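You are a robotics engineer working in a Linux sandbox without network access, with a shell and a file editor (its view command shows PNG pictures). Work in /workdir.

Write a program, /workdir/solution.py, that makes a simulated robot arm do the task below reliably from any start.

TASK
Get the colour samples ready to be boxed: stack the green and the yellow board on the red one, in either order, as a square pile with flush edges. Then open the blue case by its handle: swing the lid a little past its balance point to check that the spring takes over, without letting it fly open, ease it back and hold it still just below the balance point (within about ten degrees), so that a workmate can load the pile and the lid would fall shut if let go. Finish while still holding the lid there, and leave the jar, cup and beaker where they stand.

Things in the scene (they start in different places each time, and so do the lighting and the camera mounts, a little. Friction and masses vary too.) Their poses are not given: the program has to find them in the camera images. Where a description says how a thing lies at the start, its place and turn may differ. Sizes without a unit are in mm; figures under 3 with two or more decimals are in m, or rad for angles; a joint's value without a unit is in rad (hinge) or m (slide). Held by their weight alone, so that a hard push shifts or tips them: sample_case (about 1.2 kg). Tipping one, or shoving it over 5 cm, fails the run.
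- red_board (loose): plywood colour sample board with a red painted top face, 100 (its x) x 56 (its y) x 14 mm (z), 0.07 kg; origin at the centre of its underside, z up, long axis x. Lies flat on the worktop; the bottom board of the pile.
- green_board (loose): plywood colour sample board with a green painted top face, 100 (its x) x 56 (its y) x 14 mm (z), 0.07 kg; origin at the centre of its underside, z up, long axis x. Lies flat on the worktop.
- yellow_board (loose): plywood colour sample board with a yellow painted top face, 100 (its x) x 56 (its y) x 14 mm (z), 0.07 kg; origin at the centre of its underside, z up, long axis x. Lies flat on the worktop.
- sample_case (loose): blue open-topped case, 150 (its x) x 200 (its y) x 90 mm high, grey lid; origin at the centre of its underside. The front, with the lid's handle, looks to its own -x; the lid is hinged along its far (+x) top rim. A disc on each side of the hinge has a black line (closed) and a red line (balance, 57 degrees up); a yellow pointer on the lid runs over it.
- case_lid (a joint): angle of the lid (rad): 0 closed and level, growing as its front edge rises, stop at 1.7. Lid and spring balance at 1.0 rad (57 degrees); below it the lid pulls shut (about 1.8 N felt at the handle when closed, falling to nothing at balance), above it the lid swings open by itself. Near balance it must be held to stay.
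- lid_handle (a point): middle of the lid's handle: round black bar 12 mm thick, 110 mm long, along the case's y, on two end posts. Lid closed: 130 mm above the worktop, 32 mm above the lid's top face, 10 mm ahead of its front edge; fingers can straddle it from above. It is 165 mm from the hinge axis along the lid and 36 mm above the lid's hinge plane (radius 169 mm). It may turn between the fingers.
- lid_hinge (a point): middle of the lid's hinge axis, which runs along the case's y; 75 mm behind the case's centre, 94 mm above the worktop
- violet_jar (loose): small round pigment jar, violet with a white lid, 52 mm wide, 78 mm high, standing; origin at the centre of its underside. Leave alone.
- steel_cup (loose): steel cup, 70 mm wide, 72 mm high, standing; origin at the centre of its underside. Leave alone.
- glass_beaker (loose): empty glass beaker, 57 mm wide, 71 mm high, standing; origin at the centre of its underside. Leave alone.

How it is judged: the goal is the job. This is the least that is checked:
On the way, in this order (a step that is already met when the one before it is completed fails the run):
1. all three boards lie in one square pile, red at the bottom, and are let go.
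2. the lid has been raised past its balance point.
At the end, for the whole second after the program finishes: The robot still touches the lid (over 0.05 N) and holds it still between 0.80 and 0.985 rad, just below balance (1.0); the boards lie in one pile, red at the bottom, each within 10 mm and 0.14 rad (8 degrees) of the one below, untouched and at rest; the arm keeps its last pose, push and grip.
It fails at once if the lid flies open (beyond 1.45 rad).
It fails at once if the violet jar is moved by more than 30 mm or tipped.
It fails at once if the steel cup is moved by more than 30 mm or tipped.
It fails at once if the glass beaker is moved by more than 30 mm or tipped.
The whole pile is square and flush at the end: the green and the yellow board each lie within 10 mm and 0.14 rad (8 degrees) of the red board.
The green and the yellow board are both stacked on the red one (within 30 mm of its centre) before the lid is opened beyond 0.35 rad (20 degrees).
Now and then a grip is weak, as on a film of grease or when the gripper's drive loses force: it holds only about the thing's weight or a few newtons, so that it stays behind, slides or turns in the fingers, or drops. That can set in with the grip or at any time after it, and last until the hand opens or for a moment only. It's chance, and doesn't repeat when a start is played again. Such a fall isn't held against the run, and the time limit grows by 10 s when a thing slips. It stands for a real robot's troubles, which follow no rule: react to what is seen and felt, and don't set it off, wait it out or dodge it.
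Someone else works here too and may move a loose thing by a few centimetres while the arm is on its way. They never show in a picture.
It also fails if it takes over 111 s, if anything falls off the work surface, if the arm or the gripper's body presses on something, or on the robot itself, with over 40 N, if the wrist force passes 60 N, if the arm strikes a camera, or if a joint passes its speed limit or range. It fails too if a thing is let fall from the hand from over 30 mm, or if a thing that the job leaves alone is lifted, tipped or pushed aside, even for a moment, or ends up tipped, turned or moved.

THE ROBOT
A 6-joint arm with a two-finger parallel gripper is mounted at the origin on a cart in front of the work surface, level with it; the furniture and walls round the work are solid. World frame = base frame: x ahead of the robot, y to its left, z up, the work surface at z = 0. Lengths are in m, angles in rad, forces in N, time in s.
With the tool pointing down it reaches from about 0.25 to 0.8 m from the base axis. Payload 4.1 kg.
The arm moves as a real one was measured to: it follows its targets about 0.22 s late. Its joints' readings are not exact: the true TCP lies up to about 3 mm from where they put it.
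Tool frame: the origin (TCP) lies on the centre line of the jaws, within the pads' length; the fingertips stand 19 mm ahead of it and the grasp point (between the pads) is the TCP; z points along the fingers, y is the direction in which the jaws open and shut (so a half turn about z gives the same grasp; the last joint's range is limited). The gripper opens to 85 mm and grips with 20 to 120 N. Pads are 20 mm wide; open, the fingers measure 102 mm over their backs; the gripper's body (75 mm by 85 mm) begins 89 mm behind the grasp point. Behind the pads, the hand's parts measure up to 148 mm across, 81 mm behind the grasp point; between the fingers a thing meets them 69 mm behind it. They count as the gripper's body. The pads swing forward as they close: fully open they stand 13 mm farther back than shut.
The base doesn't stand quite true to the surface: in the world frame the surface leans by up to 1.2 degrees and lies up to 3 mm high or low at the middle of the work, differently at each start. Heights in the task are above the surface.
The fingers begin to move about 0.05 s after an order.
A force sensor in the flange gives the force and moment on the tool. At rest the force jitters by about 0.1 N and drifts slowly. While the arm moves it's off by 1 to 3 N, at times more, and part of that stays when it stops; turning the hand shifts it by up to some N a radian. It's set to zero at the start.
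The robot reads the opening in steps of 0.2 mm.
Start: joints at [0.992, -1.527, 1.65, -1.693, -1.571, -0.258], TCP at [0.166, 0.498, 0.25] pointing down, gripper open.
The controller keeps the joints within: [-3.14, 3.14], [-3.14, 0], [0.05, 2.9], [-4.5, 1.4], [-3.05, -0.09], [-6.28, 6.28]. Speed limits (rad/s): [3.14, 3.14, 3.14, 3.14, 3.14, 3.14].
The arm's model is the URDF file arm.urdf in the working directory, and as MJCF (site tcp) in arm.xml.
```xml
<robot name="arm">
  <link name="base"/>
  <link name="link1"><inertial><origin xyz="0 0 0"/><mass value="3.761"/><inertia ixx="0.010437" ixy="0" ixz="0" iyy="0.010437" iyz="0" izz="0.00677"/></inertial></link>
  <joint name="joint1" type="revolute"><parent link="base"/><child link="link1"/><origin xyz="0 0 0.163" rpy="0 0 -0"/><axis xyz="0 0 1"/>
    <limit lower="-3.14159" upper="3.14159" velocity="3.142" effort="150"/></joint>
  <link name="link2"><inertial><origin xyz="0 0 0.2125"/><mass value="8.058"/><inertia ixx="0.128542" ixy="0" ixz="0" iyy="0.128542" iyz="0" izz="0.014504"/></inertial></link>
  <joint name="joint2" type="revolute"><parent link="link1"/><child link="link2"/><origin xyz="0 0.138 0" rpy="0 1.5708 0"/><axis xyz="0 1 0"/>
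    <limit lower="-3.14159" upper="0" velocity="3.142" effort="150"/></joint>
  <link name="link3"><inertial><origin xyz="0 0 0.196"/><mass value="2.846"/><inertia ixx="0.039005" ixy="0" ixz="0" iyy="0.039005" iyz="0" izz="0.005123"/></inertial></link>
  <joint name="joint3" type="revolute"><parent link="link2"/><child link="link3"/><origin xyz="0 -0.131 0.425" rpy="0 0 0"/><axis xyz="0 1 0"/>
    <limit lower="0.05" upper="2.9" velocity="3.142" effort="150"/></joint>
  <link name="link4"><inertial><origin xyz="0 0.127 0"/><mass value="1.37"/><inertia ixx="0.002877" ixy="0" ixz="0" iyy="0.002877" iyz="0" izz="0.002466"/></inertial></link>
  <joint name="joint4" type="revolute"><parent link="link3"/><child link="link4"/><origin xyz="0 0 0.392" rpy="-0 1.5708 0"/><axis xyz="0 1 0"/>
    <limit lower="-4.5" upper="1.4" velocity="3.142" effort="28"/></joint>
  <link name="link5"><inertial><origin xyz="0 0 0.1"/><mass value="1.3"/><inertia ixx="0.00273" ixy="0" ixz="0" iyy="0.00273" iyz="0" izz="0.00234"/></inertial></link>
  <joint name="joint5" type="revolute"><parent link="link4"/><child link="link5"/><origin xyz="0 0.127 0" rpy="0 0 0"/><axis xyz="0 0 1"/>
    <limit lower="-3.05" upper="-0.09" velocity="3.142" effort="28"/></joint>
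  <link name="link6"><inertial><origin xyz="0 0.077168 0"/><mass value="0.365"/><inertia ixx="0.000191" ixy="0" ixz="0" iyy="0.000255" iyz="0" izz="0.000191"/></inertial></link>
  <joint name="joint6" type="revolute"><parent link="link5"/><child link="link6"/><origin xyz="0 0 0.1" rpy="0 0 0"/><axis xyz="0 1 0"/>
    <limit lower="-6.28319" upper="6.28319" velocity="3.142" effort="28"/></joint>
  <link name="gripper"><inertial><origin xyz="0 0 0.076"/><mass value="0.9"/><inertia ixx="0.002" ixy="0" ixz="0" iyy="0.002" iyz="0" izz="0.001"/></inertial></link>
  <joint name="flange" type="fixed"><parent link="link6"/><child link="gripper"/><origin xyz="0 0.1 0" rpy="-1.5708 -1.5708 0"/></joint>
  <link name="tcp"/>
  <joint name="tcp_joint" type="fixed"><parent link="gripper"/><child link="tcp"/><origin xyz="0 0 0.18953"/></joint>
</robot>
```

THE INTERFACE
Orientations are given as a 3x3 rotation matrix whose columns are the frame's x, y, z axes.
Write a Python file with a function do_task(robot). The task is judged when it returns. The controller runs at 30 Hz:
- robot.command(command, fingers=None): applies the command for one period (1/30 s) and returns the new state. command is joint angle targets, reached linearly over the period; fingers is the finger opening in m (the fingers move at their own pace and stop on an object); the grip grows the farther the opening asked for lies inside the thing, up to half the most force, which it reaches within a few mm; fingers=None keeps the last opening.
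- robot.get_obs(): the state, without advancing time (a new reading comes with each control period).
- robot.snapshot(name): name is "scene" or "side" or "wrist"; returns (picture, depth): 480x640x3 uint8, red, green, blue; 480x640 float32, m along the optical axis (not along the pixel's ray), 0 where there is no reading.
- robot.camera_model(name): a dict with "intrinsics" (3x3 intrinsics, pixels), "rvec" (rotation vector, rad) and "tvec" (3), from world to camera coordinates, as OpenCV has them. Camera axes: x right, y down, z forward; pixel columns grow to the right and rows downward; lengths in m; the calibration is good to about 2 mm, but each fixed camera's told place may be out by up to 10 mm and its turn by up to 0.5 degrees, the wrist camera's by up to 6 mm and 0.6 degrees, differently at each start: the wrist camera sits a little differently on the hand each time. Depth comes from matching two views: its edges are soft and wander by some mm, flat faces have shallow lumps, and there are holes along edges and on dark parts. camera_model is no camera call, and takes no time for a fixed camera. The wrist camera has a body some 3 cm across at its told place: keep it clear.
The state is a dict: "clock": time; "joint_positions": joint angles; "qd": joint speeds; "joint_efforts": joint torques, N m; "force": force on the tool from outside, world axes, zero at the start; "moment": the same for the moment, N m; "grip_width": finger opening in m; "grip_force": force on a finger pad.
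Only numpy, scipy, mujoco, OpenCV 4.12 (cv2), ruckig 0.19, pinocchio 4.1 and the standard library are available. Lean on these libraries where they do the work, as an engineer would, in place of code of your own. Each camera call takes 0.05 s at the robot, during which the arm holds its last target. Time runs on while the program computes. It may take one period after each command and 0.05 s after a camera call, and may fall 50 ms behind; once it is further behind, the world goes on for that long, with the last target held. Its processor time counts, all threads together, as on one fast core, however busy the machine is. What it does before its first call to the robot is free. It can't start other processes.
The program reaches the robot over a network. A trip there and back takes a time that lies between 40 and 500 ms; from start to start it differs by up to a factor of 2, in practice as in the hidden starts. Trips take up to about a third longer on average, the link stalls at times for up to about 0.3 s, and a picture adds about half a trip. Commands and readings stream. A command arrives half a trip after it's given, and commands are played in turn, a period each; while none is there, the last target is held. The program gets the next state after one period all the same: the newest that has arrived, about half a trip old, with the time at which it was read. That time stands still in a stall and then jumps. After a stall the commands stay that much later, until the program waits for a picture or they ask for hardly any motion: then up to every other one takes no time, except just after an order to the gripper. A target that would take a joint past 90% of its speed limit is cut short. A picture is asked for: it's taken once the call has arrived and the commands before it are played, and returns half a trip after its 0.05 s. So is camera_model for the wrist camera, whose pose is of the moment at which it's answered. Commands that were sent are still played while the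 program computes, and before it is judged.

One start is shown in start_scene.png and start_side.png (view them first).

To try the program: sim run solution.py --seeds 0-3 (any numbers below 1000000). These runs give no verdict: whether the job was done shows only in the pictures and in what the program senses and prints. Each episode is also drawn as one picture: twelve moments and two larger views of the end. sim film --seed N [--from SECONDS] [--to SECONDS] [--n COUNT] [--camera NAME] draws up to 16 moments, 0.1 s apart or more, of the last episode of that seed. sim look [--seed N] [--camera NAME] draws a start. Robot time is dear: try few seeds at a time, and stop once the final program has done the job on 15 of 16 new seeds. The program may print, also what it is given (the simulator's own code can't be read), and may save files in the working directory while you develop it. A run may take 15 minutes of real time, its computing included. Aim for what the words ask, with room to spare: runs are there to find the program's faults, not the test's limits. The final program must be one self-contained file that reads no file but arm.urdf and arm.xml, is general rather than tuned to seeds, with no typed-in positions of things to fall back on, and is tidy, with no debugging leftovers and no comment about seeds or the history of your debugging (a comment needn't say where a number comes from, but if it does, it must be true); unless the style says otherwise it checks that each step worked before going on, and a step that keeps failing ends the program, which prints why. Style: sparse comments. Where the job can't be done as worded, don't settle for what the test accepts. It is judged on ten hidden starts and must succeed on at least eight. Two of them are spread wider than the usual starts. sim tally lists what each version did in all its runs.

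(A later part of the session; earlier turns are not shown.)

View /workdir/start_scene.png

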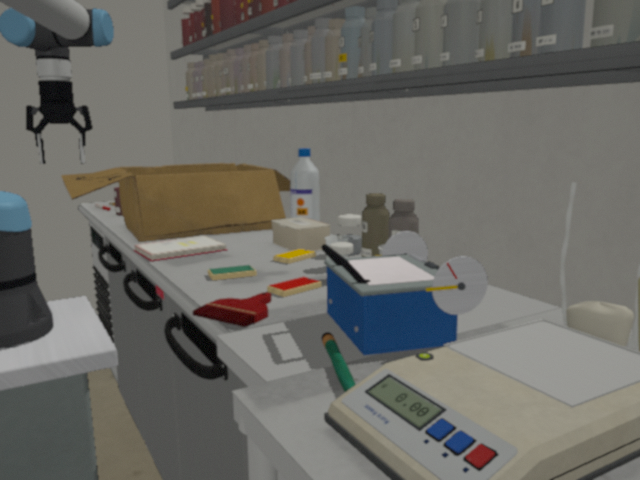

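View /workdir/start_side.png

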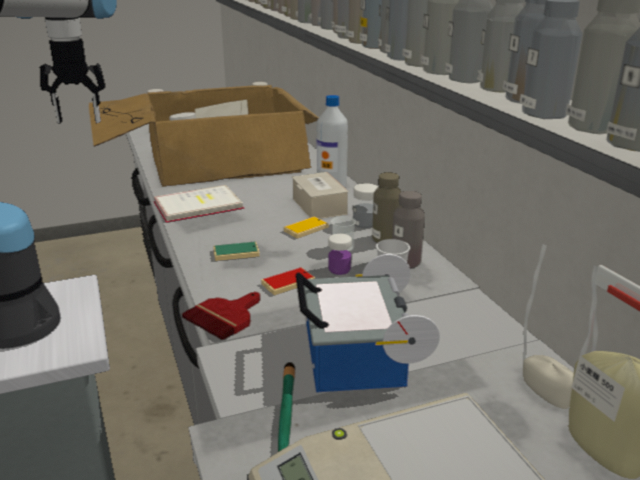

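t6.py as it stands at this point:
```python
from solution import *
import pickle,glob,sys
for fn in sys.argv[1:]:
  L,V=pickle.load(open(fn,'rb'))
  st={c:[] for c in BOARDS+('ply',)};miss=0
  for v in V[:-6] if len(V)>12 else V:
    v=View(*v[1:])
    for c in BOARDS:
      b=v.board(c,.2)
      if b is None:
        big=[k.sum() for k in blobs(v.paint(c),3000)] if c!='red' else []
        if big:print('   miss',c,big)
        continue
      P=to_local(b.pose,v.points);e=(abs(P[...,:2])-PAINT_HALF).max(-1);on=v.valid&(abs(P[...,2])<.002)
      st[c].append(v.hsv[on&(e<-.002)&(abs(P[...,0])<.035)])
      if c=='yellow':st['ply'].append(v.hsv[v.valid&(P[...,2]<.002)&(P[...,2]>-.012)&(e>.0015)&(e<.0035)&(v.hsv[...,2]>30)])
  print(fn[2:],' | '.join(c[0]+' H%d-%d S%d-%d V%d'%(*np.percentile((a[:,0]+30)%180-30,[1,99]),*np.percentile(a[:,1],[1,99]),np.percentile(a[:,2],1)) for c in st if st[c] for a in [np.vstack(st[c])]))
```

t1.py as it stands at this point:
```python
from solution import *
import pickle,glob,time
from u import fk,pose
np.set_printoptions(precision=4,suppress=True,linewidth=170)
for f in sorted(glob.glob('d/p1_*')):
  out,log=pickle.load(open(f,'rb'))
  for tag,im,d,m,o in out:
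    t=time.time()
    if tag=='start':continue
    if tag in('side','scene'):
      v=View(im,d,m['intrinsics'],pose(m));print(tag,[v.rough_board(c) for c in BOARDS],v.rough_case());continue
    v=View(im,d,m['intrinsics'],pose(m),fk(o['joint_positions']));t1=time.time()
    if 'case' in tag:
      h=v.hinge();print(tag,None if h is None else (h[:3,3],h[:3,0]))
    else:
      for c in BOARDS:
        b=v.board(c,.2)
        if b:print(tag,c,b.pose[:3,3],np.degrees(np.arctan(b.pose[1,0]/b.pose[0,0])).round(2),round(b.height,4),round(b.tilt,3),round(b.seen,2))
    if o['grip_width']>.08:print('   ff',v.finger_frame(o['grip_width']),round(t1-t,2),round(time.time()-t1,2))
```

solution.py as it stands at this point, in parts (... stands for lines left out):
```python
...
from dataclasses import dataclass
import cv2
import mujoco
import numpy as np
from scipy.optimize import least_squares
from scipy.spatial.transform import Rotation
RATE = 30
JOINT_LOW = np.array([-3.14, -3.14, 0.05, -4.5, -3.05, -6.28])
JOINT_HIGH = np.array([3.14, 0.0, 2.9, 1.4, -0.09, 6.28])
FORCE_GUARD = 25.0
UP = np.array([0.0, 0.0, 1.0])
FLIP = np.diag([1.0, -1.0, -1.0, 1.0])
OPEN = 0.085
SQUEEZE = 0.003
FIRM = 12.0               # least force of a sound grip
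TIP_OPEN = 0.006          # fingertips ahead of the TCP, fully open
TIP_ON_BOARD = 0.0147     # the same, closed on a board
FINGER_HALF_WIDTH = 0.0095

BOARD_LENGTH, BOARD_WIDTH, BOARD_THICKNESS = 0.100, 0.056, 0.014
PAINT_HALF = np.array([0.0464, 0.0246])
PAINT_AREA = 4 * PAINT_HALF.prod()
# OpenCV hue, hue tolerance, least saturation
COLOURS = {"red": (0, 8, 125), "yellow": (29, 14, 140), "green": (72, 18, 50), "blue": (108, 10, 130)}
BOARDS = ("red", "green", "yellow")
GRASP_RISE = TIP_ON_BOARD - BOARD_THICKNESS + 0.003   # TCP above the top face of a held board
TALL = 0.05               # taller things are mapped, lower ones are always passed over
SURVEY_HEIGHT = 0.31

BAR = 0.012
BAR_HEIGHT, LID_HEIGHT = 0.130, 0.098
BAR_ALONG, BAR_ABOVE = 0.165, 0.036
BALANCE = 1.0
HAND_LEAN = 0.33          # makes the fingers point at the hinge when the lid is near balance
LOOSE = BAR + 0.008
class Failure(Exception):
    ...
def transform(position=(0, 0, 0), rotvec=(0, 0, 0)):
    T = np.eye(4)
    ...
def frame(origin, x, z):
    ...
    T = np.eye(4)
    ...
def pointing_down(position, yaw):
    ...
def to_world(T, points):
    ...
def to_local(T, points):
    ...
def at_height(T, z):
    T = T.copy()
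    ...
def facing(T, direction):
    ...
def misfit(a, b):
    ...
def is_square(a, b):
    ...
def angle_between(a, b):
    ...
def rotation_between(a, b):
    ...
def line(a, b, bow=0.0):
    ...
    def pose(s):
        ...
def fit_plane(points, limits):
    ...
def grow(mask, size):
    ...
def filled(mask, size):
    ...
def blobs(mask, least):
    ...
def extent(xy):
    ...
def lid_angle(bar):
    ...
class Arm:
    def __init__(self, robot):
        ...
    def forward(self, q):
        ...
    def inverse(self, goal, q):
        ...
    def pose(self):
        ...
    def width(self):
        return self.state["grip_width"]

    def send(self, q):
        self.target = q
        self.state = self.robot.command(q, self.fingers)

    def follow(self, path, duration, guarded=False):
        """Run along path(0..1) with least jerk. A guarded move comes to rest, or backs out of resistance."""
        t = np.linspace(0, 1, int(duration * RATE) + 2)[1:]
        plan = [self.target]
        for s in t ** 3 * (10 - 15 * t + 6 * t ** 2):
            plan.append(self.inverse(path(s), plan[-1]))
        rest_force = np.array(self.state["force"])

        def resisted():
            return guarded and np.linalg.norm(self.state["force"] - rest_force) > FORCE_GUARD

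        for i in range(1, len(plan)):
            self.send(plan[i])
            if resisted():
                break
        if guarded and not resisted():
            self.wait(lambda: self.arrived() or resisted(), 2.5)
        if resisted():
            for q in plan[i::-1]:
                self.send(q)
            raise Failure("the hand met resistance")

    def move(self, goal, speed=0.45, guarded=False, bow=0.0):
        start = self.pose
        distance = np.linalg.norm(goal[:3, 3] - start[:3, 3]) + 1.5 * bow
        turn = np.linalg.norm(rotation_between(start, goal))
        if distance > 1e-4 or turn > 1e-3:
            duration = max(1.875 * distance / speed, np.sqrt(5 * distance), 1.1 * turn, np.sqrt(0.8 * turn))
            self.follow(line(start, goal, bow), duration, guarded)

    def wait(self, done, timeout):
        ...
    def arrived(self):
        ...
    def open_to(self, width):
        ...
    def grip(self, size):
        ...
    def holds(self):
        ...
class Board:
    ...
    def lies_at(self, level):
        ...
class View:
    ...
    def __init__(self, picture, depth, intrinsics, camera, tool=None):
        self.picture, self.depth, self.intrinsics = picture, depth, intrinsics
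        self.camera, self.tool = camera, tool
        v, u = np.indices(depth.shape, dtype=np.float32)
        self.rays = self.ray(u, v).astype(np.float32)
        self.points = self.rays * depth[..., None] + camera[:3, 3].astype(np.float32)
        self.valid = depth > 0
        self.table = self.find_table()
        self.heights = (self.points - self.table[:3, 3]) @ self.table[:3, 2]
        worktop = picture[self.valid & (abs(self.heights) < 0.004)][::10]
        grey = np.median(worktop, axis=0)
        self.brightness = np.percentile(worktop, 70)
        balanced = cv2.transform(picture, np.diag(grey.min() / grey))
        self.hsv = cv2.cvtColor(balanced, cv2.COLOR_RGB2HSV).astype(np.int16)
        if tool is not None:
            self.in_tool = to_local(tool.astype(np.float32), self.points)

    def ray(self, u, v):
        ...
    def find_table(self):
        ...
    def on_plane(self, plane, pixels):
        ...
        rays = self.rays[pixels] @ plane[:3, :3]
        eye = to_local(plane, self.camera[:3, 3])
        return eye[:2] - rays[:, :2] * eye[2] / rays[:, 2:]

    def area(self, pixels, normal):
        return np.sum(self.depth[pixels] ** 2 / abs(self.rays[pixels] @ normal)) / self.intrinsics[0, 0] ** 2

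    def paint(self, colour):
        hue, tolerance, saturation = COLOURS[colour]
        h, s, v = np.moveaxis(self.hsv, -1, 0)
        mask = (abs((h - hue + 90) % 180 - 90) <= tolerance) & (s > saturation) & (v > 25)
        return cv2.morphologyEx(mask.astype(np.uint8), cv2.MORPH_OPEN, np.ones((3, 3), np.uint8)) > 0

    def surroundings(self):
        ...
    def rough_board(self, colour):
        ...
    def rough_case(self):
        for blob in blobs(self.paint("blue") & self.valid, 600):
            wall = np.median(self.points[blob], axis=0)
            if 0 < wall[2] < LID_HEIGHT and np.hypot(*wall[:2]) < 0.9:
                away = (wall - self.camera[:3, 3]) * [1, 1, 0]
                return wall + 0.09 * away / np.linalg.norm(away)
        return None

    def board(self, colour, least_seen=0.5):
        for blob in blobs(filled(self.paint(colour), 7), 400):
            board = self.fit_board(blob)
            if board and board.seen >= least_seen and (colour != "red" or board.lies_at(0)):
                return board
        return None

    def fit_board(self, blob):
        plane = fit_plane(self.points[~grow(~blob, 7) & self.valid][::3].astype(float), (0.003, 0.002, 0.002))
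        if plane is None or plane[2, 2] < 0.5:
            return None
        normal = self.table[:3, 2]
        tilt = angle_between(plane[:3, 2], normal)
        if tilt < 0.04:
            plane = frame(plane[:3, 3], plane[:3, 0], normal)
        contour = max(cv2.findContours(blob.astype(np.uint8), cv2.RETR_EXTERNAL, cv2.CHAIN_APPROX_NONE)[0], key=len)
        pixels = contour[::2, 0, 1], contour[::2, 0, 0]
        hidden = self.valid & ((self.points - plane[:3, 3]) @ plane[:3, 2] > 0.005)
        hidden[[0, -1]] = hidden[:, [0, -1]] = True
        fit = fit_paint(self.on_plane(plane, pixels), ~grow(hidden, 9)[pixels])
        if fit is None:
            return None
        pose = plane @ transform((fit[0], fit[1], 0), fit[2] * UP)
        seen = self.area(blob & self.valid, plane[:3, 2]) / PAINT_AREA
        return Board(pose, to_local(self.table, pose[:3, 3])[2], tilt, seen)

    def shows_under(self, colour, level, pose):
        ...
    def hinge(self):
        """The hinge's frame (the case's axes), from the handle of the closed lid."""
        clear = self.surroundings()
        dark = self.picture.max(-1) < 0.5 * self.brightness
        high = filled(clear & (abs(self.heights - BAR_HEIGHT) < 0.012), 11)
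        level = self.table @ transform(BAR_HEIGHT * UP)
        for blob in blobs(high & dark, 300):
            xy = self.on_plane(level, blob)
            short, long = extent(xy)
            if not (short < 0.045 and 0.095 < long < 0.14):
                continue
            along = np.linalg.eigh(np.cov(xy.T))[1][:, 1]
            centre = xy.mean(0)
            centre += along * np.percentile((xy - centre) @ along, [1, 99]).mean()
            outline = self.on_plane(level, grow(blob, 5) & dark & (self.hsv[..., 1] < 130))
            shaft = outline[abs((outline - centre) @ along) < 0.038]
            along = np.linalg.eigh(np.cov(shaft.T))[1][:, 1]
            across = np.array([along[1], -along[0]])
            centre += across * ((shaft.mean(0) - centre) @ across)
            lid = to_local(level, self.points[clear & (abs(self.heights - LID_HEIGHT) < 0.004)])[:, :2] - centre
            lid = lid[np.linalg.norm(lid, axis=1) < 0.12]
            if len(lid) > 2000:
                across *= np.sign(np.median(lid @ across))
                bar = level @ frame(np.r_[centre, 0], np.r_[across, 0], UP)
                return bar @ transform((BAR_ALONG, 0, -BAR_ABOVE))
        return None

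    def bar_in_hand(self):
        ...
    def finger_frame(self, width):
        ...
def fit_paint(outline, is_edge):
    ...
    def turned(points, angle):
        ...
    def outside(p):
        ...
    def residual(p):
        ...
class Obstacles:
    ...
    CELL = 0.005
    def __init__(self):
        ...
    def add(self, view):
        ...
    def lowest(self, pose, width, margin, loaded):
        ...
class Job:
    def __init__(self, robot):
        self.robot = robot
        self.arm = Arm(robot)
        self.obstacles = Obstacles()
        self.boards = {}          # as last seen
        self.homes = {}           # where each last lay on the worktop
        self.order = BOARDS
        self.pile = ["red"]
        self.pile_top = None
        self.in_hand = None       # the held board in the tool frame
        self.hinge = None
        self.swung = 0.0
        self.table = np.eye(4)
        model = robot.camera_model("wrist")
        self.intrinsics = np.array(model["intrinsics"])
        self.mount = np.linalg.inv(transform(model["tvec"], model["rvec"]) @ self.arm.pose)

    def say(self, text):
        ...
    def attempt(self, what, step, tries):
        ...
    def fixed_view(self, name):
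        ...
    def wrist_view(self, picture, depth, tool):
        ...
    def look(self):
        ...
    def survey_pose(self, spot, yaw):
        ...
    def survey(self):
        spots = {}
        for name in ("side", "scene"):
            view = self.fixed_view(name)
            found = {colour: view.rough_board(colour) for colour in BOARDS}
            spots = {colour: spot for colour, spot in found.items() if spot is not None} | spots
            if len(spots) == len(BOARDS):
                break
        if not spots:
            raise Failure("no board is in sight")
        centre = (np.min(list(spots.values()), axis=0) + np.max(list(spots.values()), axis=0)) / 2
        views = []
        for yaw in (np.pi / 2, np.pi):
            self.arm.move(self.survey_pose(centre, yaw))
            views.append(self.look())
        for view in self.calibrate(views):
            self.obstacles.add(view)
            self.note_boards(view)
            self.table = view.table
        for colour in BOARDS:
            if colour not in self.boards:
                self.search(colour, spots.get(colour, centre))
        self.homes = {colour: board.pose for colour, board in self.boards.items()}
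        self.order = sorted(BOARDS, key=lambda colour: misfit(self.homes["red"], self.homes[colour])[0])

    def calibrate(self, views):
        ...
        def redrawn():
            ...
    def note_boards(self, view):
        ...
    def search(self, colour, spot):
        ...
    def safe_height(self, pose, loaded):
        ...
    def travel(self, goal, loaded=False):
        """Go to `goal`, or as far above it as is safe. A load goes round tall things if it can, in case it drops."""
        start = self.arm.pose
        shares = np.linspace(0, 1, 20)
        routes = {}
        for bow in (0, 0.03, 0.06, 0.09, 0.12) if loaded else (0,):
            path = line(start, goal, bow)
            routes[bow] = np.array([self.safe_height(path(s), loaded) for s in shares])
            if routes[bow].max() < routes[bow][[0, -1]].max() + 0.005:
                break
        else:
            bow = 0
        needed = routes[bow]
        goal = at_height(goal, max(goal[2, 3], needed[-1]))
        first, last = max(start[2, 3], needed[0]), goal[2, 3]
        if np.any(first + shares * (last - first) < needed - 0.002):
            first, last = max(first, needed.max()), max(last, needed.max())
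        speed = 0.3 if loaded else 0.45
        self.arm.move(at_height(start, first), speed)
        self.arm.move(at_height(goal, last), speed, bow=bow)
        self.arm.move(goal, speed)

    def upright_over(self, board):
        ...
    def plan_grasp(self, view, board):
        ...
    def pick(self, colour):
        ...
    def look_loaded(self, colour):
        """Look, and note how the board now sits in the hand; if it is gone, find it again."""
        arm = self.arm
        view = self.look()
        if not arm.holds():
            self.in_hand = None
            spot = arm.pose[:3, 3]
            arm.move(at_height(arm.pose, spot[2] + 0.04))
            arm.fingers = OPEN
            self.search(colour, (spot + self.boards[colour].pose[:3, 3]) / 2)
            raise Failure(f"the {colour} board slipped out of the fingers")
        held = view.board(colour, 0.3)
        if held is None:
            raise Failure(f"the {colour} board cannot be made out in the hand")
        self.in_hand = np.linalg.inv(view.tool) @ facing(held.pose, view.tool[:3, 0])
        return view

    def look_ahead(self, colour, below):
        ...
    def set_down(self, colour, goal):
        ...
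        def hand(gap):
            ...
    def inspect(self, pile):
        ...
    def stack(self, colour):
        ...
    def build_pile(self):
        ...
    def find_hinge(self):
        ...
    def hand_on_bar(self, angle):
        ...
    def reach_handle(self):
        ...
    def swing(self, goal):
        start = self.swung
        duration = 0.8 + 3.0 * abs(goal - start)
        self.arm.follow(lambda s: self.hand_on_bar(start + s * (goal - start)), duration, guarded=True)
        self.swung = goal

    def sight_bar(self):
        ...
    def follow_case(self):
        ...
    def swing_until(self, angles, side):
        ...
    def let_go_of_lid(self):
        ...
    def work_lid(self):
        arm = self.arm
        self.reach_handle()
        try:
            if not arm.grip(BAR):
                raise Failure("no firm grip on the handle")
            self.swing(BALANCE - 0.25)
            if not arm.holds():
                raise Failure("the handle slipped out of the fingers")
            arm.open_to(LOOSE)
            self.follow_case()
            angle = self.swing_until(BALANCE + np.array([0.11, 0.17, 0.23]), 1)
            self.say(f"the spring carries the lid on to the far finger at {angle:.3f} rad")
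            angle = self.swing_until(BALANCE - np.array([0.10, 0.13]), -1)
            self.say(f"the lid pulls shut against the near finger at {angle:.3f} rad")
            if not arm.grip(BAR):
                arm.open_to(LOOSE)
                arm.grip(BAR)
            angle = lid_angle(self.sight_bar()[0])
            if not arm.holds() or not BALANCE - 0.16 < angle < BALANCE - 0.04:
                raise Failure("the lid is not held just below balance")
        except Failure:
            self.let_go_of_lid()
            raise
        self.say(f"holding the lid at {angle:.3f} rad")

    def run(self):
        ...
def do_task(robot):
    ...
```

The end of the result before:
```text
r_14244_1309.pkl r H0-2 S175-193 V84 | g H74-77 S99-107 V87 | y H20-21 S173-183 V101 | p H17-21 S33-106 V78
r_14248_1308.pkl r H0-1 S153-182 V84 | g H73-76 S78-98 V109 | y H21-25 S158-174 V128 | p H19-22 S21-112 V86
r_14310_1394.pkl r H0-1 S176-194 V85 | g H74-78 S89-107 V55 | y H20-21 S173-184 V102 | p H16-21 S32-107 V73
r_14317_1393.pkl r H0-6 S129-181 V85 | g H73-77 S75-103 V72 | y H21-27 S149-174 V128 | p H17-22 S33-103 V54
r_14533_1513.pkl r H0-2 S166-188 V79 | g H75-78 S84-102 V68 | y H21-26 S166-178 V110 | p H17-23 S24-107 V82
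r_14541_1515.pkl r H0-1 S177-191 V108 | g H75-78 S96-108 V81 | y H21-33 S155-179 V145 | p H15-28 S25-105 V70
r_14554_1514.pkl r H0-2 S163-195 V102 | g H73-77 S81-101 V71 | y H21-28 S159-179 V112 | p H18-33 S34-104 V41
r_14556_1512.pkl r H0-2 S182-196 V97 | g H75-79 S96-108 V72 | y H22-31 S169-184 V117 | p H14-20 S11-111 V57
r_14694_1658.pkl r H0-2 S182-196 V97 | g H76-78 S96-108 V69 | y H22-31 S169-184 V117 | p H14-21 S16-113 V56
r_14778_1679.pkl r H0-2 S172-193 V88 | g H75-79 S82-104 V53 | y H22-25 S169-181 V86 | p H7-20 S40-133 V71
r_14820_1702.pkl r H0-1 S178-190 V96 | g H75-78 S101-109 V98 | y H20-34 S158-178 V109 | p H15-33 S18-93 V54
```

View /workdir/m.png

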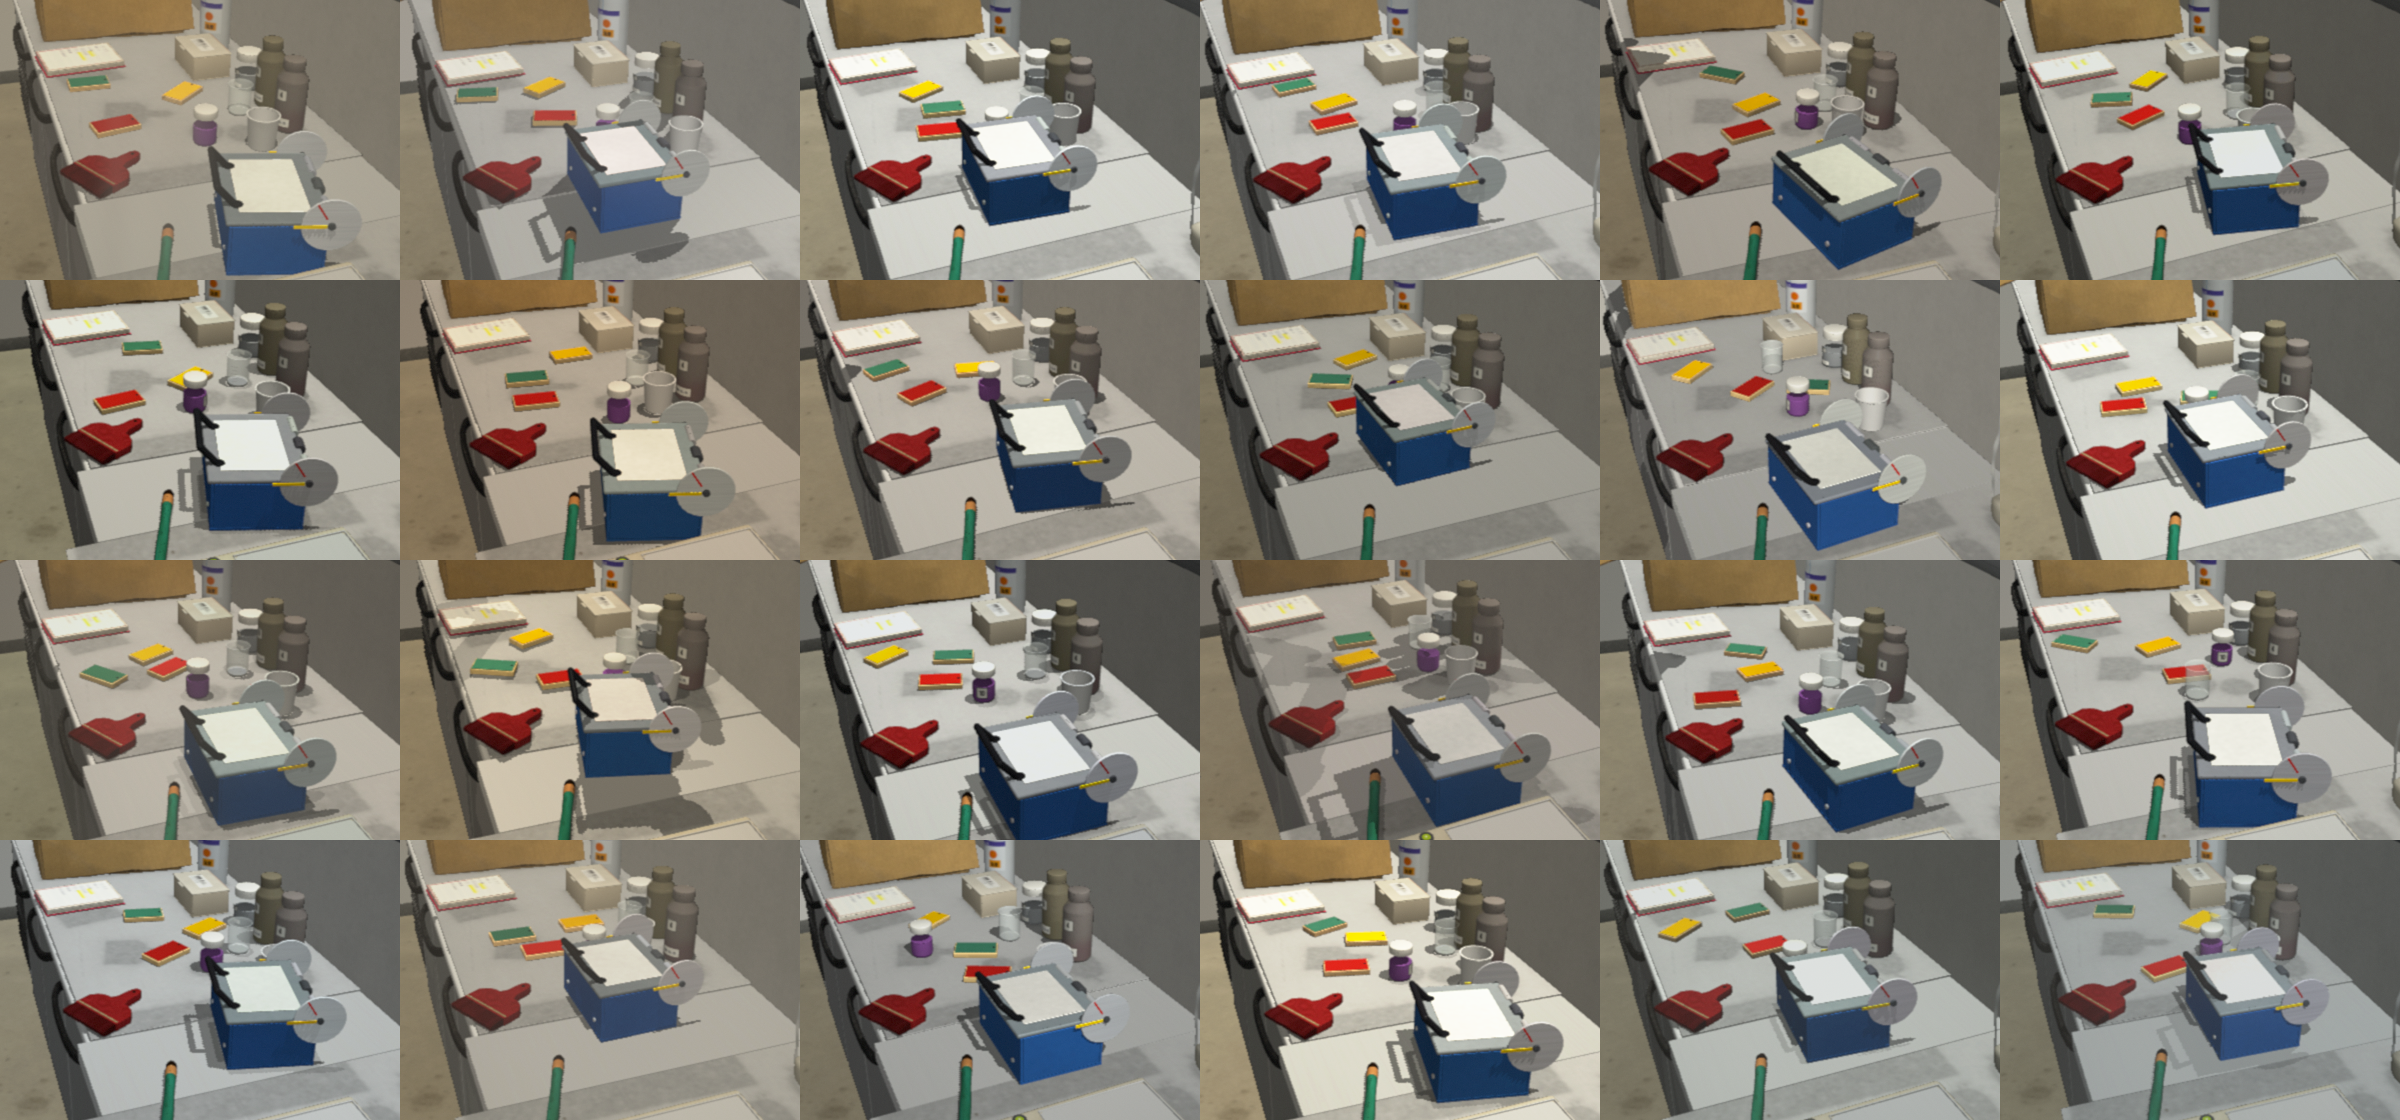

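```bash
cd /workdir; python - <<'E'
s=open('solution.py').read()
def rep(a,b,n=1):
    global s
    assert s.count(a)>=1,a
    s=s.replace(a,b)
def between(a,b,new):
    global s
    i=s.index(a);j=s.index(b,i);s=s[:i]+new+s[j:]
rep('"red": (0, 8, 125)','"red": (0, 7, 120)');rep('"blue": (108, 10, 130)','"blue": (108, 12, 120)')
between("        worktop = picture[","        if tool is not None",'''        self.worktop = self.valid & (abs(self.heights) < 0.004)
        # Take out haze and colour cast: the robot's darkest parts are black and the worktop is grey.
        haze = np.maximum(np.percentile(picture[::4, ::4], 0.3, axis=(0, 1)) - 10, 0)
        worktop = picture[self.worktop][::10] - haze
        gain = np.median(worktop, axis=0).min() / np.median(worktop, axis=0)
        self.brightness = np.percentile(worktop * gain, 70)
        balanced = cv2.transform(picture, np.c_[np.diag(gain), -gain * haze])
        self.hsv = cv2.cvtColor(balanced, cv2.COLOR_RGB2HSV).astype(np.int16)
''')
rep("def paint(self, colour):","def paint(self, colour, strictness=1.0):")
rep("(s > saturation) & (v > 25)","(s > strictness * saturation) & (v > 25)")
between("    def board(self, colour","    def fit_board",'''    def board(self, colour, least_seen=0.5):
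        for strictness in (1.0, 0.8, 1.12):
            for blob in blobs(filled(self.paint(colour, strictness), 7), 400):
                board = self.fit_board(blob) if 0.15 < self.area(blob, UP) / PAINT_AREA < 1.2 else None
                if board and board.seen >= least_seen and (colour != "red" or board.lies_at(0)):
                    return board
        return None

''')
rep("dark = self.picture.max(-1) < 0.5 * self.brightness","dark = self.hsv[..., 2] < 0.5 * self.brightness")
rep("grow(blob, 5) & dark & (self.hsv[..., 1] < 130))","grow(blob, 5) & dark & ~self.paint(\"blue\"))")
rep("+ 1.5 * bow","+ 1.5 * abs(bow)")
between("        routes = {}","        goal = at_height(goal, max",'''
        def heights(bow):
            path = line(start, goal, bow)
            return np.array([self.safe_height(path(s), loaded) for s in shares])

        needed, bow = heights(0), 0
        level = needed[[0, -1]].max() + 0.005
        if loaded and needed.max() > level:
            for detour in (0.03, -0.03, 0.06, -0.06, 0.09, -0.09, 0.12):
                if line(start, goal, detour)(0.5)[0, 3] > self.front_edge + 0.08 and heights(detour).max() < level:
                    needed, bow = heights(detour), detour
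                    break
''')
rep('''            self.table = view.table
''','''            self.table = view.table
            ahead = view.points[view.worktop][:, 0]
            self.front_edge = min(self.front_edge, np.percentile(ahead[ahead > 0.25], 1))
''')
rep('''        self.table = np.eye(4)
''','''        self.table = np.eye(4)
        self.front_edge = np.inf  # of the worktop, as far as seen
''')
open('solution.py','w').write(s)
E
python t6.py d/r_14820_1702.pkl d/r_14778_1679.pkl d/r_14317_1393.pkl; python t1.py | grep -E "side|scene|case"; cat solution.py tail.py > dev.py;  sim run dev.py --seeds 11,19,25,27,30,33 2>&1 | grep -v -E "^    (bar|hinge)"
```

```text
r_14820_1702.pkl r H0-2 S183-194 V94 | g H75-77 S103-111 V96 | y H21-34 S162-181 V107 | p H16-33 S19-94 V52
r_14778_1679.pkl r H0-2 S184-198 V83 | g H74-78 S90-107 V49 | y H22-25 S177-189 V83 | p H8-20 S42-139 V69
r_14317_1393.pkl r H0-7 S143-191 V79 | g H70-75 S79-109 V66 | y H21-27 S158-186 V122 | p H18-22 S36-121 V46
side [array([0.4733, 0.0472, 0.0079], dtype=float32), array([0.5749, 0.2452, 0.0056], dtype=float32), array([0.5501, 0.1435, 0.0054], dtype=float32)] [ 0.5606 -0.2079  0.0379]
scene [array([0.4725, 0.0486, 0.0157], dtype=float32), array([0.568 , 0.2457, 0.0157], dtype=float32), array([0.5478, 0.1499, 0.0141], dtype=float32)] [ 0.5557 -0.2059  0.045 ]
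case (array([ 0.6336, -0.1813,  0.0974]), array([ 0.9844,  0.1746, -0.0221]))
case2 (array([ 0.6322, -0.1792,  0.0945]), array([ 0.9837,  0.1782, -0.0232]))
side [array([0.4743, 0.1208, 0.0188], dtype=float32), array([0.6691, 0.177 , 0.024 ], dtype=float32), array([0.539 , 0.2773, 0.0247], dtype=float32)] [ 0.5919 -0.3052  0.0384]
scene [array([0.4584, 0.108 , 0.0201], dtype=float32), array([0.6569, 0.1746, 0.0214], dtype=float32), array([0.5269, 0.2658, 0.0233], dtype=float32)] [ 0.5763 -0.3112  0.0382]
case (array([ 0.6597, -0.3207,  0.0914]), array([ 0.9799, -0.1992,  0.0046]))
case2 (array([ 0.6591, -0.3207,  0.091 ]), array([ 0.9796, -0.2009,  0.0035]))
side [array([ 0.5348, -0.027 ,  0.0011], dtype=float32), array([0.5888, 0.245 , 0.0021], dtype=float32), array([ 0.4498,  0.2489, -0.003 ], dtype=float32)] [ 0.5549 -0.353   0.0298]
scene [array([ 0.524 , -0.0278,  0.0051], dtype=float32), array([0.5765, 0.2542, 0.0036], dtype=float32), array([0.4395, 0.2505, 0.0015], dtype=float32)] [ 0.5333 -0.3544  0.0386]
case (array([ 0.6199, -0.345 ,  0.0952]), array([ 0.9977, -0.0663,  0.0129]))
case2 (array([ 0.6196, -0.3433,  0.0937]), array([ 0.9979, -0.0639,  0.0117]))
seed 11: ran (57.02 s, 0.78 s of it while the program computed)
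  peaks (forces smoothed over 0.04 s; joint_speed as a share of its limit): {'wrist_N': 11.68, 'joint_speed': 0.5}
  printed:
    cal [ 4.8 -3.   0.2] [ 0.47  0.19 -0.09]
    [ 21.2 s] yellow lies on red, 1.0 mm and 0.0 degrees off
    [ 35.4 s] green lies on yellow, 1.1 mm and 0.0 degrees off
    [ 51.9 s] the spring carries the lid on to the far finger at 1.132 rad
    [ 54.4 s] the lid pulls shut against the near finger at 0.876 rad
    [ 55.5 s] holding the lid at 0.900 rad
    d/r_15082_2049.pkl
seed 19: ran (53.01 s, 0.82 s of it while the program computed)
  peaks (forces smoothed over 0.04 s; joint_speed as a share of its limit): {'wrist_N': 9.55, 'joint_speed': 0.5}
  printed:
    cal [1.4 2.2 1.7] [-0.02 -0.32 -0.44]
    [ 20.2 s] green lies on red, 1.0 mm and 0.1 degrees off
    [ 33.6 s] yellow lies on green, 1.0 mm and 0.1 degrees off
    [ 48.5 s] the spring carries the lid on to the far finger at 1.132 rad
    [ 50.7 s] the lid pulls shut against the near finger at 0.878 rad
    [ 51.5 s] holding the lid at 0.901 rad
    d/r_15077_2054.pkl
seed 25: ran (54.03 s, 0.56 s of it while the program computed)
  peaks (forces smoothed over 0.04 s; joint_speed as a share of its limit): {'wrist_N': 10.05, 'joint_speed': 0.49}
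  printed:
    cal [2.5 3.1 2.1] [-0.38 -0.19  0.01]
    [ 19.8 s] yellow lies on red, 1.1 mm and 0.0 degrees off
    [ 32.8 s] green lies on yellow, 1.1 mm and 0.1 degrees off
    [ 48.9 s] the spring carries the lid on to the far finger at 1.132 rad
    [ 51.2 s] the lid pulls shut against the near finger at 0.877 rad
    [ 52.5 s] holding the lid at 0.901 rad
    d/r_15091_2053.pkl
seed 27: ran (60.97 s, 0.77 s of it while the program computed)
  peaks (forces smoothed over 0.04 s; joint_speed as a share of its limit): {'wrist_N': 13.04, 'joint_speed': 0.5}; upsets: ['green_board was moved 32 mm at 2.7 s']
  printed:
    cal [-0.7 -4.7  0. ] [ 0.38 -0.12  0.07]
    [ 22.6 s] yellow lies on red, 1.0 mm and 0.2 degrees off
    [ 38.9 s] green lies on yellow, 1.2 mm and 0.0 degrees off
    [ 55.8 s] the spring carries the lid on to the far finger at 1.132 rad
    [ 58.2 s] the lid pulls shut against the near finger at 0.876 rad
    [ 59.4 s] holding the lid at 0.900 rad
    d/r_15090_2052.pkl
seed 30: ran (57.44 s, 0.62 s of it while the program computed)
  peaks (forces smoothed over 0.04 s; joint_speed as a share of its limit): {'wrist_N': 8.28, 'joint_speed': 0.5}
  printed:
    cal [ 2.9 -0.8 -1. ] [-0.39 -0.38 -0.1 ]
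    [ 21.2 s] green lies on red, 1.0 mm and 0.2 degrees off
    [ 36.1 s] yellow lies on green, 1.0 mm and 0.1 degrees off
    [ 52.4 s] the spring carries the lid on to the far finger at 1.133 rad
    [ 54.8 s] the lid pulls shut against the near finger at 0.875 rad
    [ 55.9 s] holding the lid at 0.901 rad
    d/r_15152_2085.pkl
seed 33: ran (58.03 s, 0.89 s of it while the program computed)
  peaks (forces smoothed over 0.04 s; joint_speed as a share of its limit): {'wrist_N': 9.06, 'joint_speed': 0.52}; upsets: ['green_board was moved 18 mm at 10.7 s']
  printed:
    cal [-5.1 -0.8  0.8] [-0.17 -0.09 -0.59]
    [ 21.4 s] yellow lies on red, 0.9 mm and 0.1 degrees off
    [ 37.3 s] green lies on yellow, 1.0 mm and 0.0 degrees off
    [ 53.3 s] the spring carries the lid on to the far finger at 1.132 rad
    [ 55.6 s] the lid pulls shut against the near finger at 0.878 rad
    [ 56.6 s] holding the lid at 0.902 rad
    d/r_15170_2093.pkl
seed 11 drawn, picture: /workdir/pics/film_21_11.png
seed 19 drawn, picture: /workdir/pics/film_21_19.png
seed 25 drawn, picture: /workdir/pics/film_21_25.png
seed 27 drawn, picture: /workdir/pics/film_21_27.png
seed 30 drawn, picture: /workdir/pics/film_21_30.png
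seed 33 drawn, picture: /workdir/pics/film_21_33.png
6 run
```

```bash
cd /workdir; python - <<'E'
s=open('solution.py').read()
def rep(a,b,n=1):
    global s
    assert s.count(a)>=1,a
    s=s.replace(a,b)
rep("def follow(self, path, duration, guarded=False):","def follow(self, path, duration, guarded=False, watch=lambda: None):")
rep('''            self.send(plan[i])
''','''            self.send(plan[i])
            watch()
''')
rep('''        self.arm.follow(lambda s: self.hand_on_bar(start + s * (goal - start)), duration, guarded=True)
        self.swung = goal
''','''        self.arm.follow(lambda s: self.hand_on_bar(start + s * (goal - start)), duration, True, self.watch_grip)
        self.swung = goal

    def watch_grip(self):
        """A handle that has shifted in a failing grip would drag the case if it were clamped again."""
        if self.arm.fingers < BAR and self.arm.state["grip_force"] < FIRM:
            self.say("the grip on the handle has gone weak; going on with the handle loose between the fingers")
            self.arm.fingers = LOOSE
''')
rep('''            if not arm.holds():
                raise Failure("the handle slipped out of the fingers")
''','')
open('solution.py','w').write(s)
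E
mk(){ cat solution.py > $1; echo "HOOK='''$2'''" >> $1; cat tail.py >> $1; }
INJ='
S={"n":0,"done":set()}
_cmd=Arm.send
def snd(self,q):
    J=S.get("job")
    if J:
        for k,(c,n,w) in COND.items():
            if k not in S["done"] and c(J,self.forward(q)): S["done"].add(k);S["n"]=n;S["w"]=w;print("inject",k,self.state["clock"])
    f=self.fingers
    if S["n"]>0: S["n"]-=1;self.fingers=f+S["w"]
    _cmd(self,q);self.fingers=f
Arm.send=snd
_run=Job.run
def run(self): S["job"]=self;_run(self)
Job.run=run
def near(J,T,d): return J.in_hand is not None and abs(to_local(J.boards[J.pile[-1]].pose,T[:3,3])[1])<d and T[2,3]>.06
'
mk fa.py "$INJ
COND={\"lean\":(lambda J,T:len(J.pile)==1 and near(J,T,.02),12,.015),\"bar\":(lambda J,T:J.hinge is not None and J.arm.fingers<.01 and T[2,3]>.15,8,.008)}"
mk fb.py "$INJ
COND={\"pile\":(lambda J,T:len(J.pile)==2 and near(J,T,.008),12,.015),\"bar\":(lambda J,T:J.hinge is not None and J.arm.fingers<.01 and T[2,3]>.145,45,.06)}"
(sim run fa.py --seeds 8; sim run fb.py --seeds 7) | grep -v -E "^    (hinge)"
```

```text
seed 8: ran (63.92 s, 1.35 s of it while the program computed)
  peaks (forces smoothed over 0.04 s; joint_speed as a share of its limit): {'wrist_N': 9.7, 'joint_speed': 0.5}; upsets: ['green_board was moved 16 mm at 8.0 s']
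  printed:
    cal [1.8 0.9 3.3] [ 0.3   0.17 -0.38]
    inject lean 14.575
    [ 18.4 s] stacking: the green board slipped out of the fingers
    [ 31.0 s] green lies on red, 1.0 mm and 0.0 degrees off
    [ 44.3 s] yellow lies on green, 1.0 mm and 0.1 degrees off
    inject bar 53.3917
    [ 53.9 s] the grip on the handle has gone weak; going on with the handle loose between the fingers
    bar [ 0.  -4.1  6.7]
    [ 56.4 s] the case has slid 6 mm
    bar [0.  3.9 2.4]
    [ 59.3 s] the spring carries the lid on to the far finger at 1.132 rad
    bar [ 0.  -4.2  2.2]
    [ 61.6 s] the lid pulls shut against the near finger at 0.876 rad
    bar [ 0.  -0.3  1.7]
    [ 62.5 s] holding the lid at 0.899 rad
    d/r_15312_2169.pkl
seed 8 drawn, picture: /workdir/pics/film_22_8.png
1 run
seed 7: stopped at 124.17 s: the program stopped with an error, or used up its computing time (124.17 s, 1.26 s of it while the program computed)
  peaks (forces smoothed over 0.04 s; joint_speed as a share of its limit): {'wrist_N': 13.39, 'joint_speed': 0.51}
  printed:
    Traceback (most recent call last):
      File "/workdir/fb.py", line 940, in do_task
        pickle.dump((L,V),open(fn,'wb'))
        ~~~~~~~~~~~^^^^^^^^^^^^^^^^^^^^^
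    OSError: [Errno 27] File too large
    cal [0.4 0.6 3.4] [0.14 0.41 0.22]
    [ 17.4 s] stacking: the yellow board slipped out of the fingers
    [ 27.6 s] stacking: the yellow board slipped out of the fingers
    [ 41.4 s] yellow lies on red, 1.0 mm and 0.1 degrees off
    inject pile 48.275
    [ 52.3 s] stacking: the green board slipped out of the fingers
    [ 64.6 s] stacking: the yellow board was not where it had been left
    [ 77.7 s] yellow lies on red, 0.9 mm and 0.0 degrees off
    [ 92.1 s] green lies on yellow, 0.9 mm and 0.1 degrees off
    inject bar 101.7
    [102.1 s] the grip on the handle has gone weak; going on with the handle loose between the fingers
    bar None
    [106.4 s] opening the case: the handle is not between the fingers
    bar [ 0.  -4.   2.2]
    bar [0.  3.8 2.8]
    [120.7 s] the spring carries the lid on to the far finger at 1.132 rad
    bar [ 0.  -3.9  2.1]
    [123.0 s] the lid pulls shut against the near finger at 0.877 rad
    bar [0.  0.  1.7]
    [124.1 s] holding the lid at 0.901 rad
    d/r_15492_2187.pkl
seed 7 drawn, picture: /workdir/pics/film_23_7.png
1 run
```

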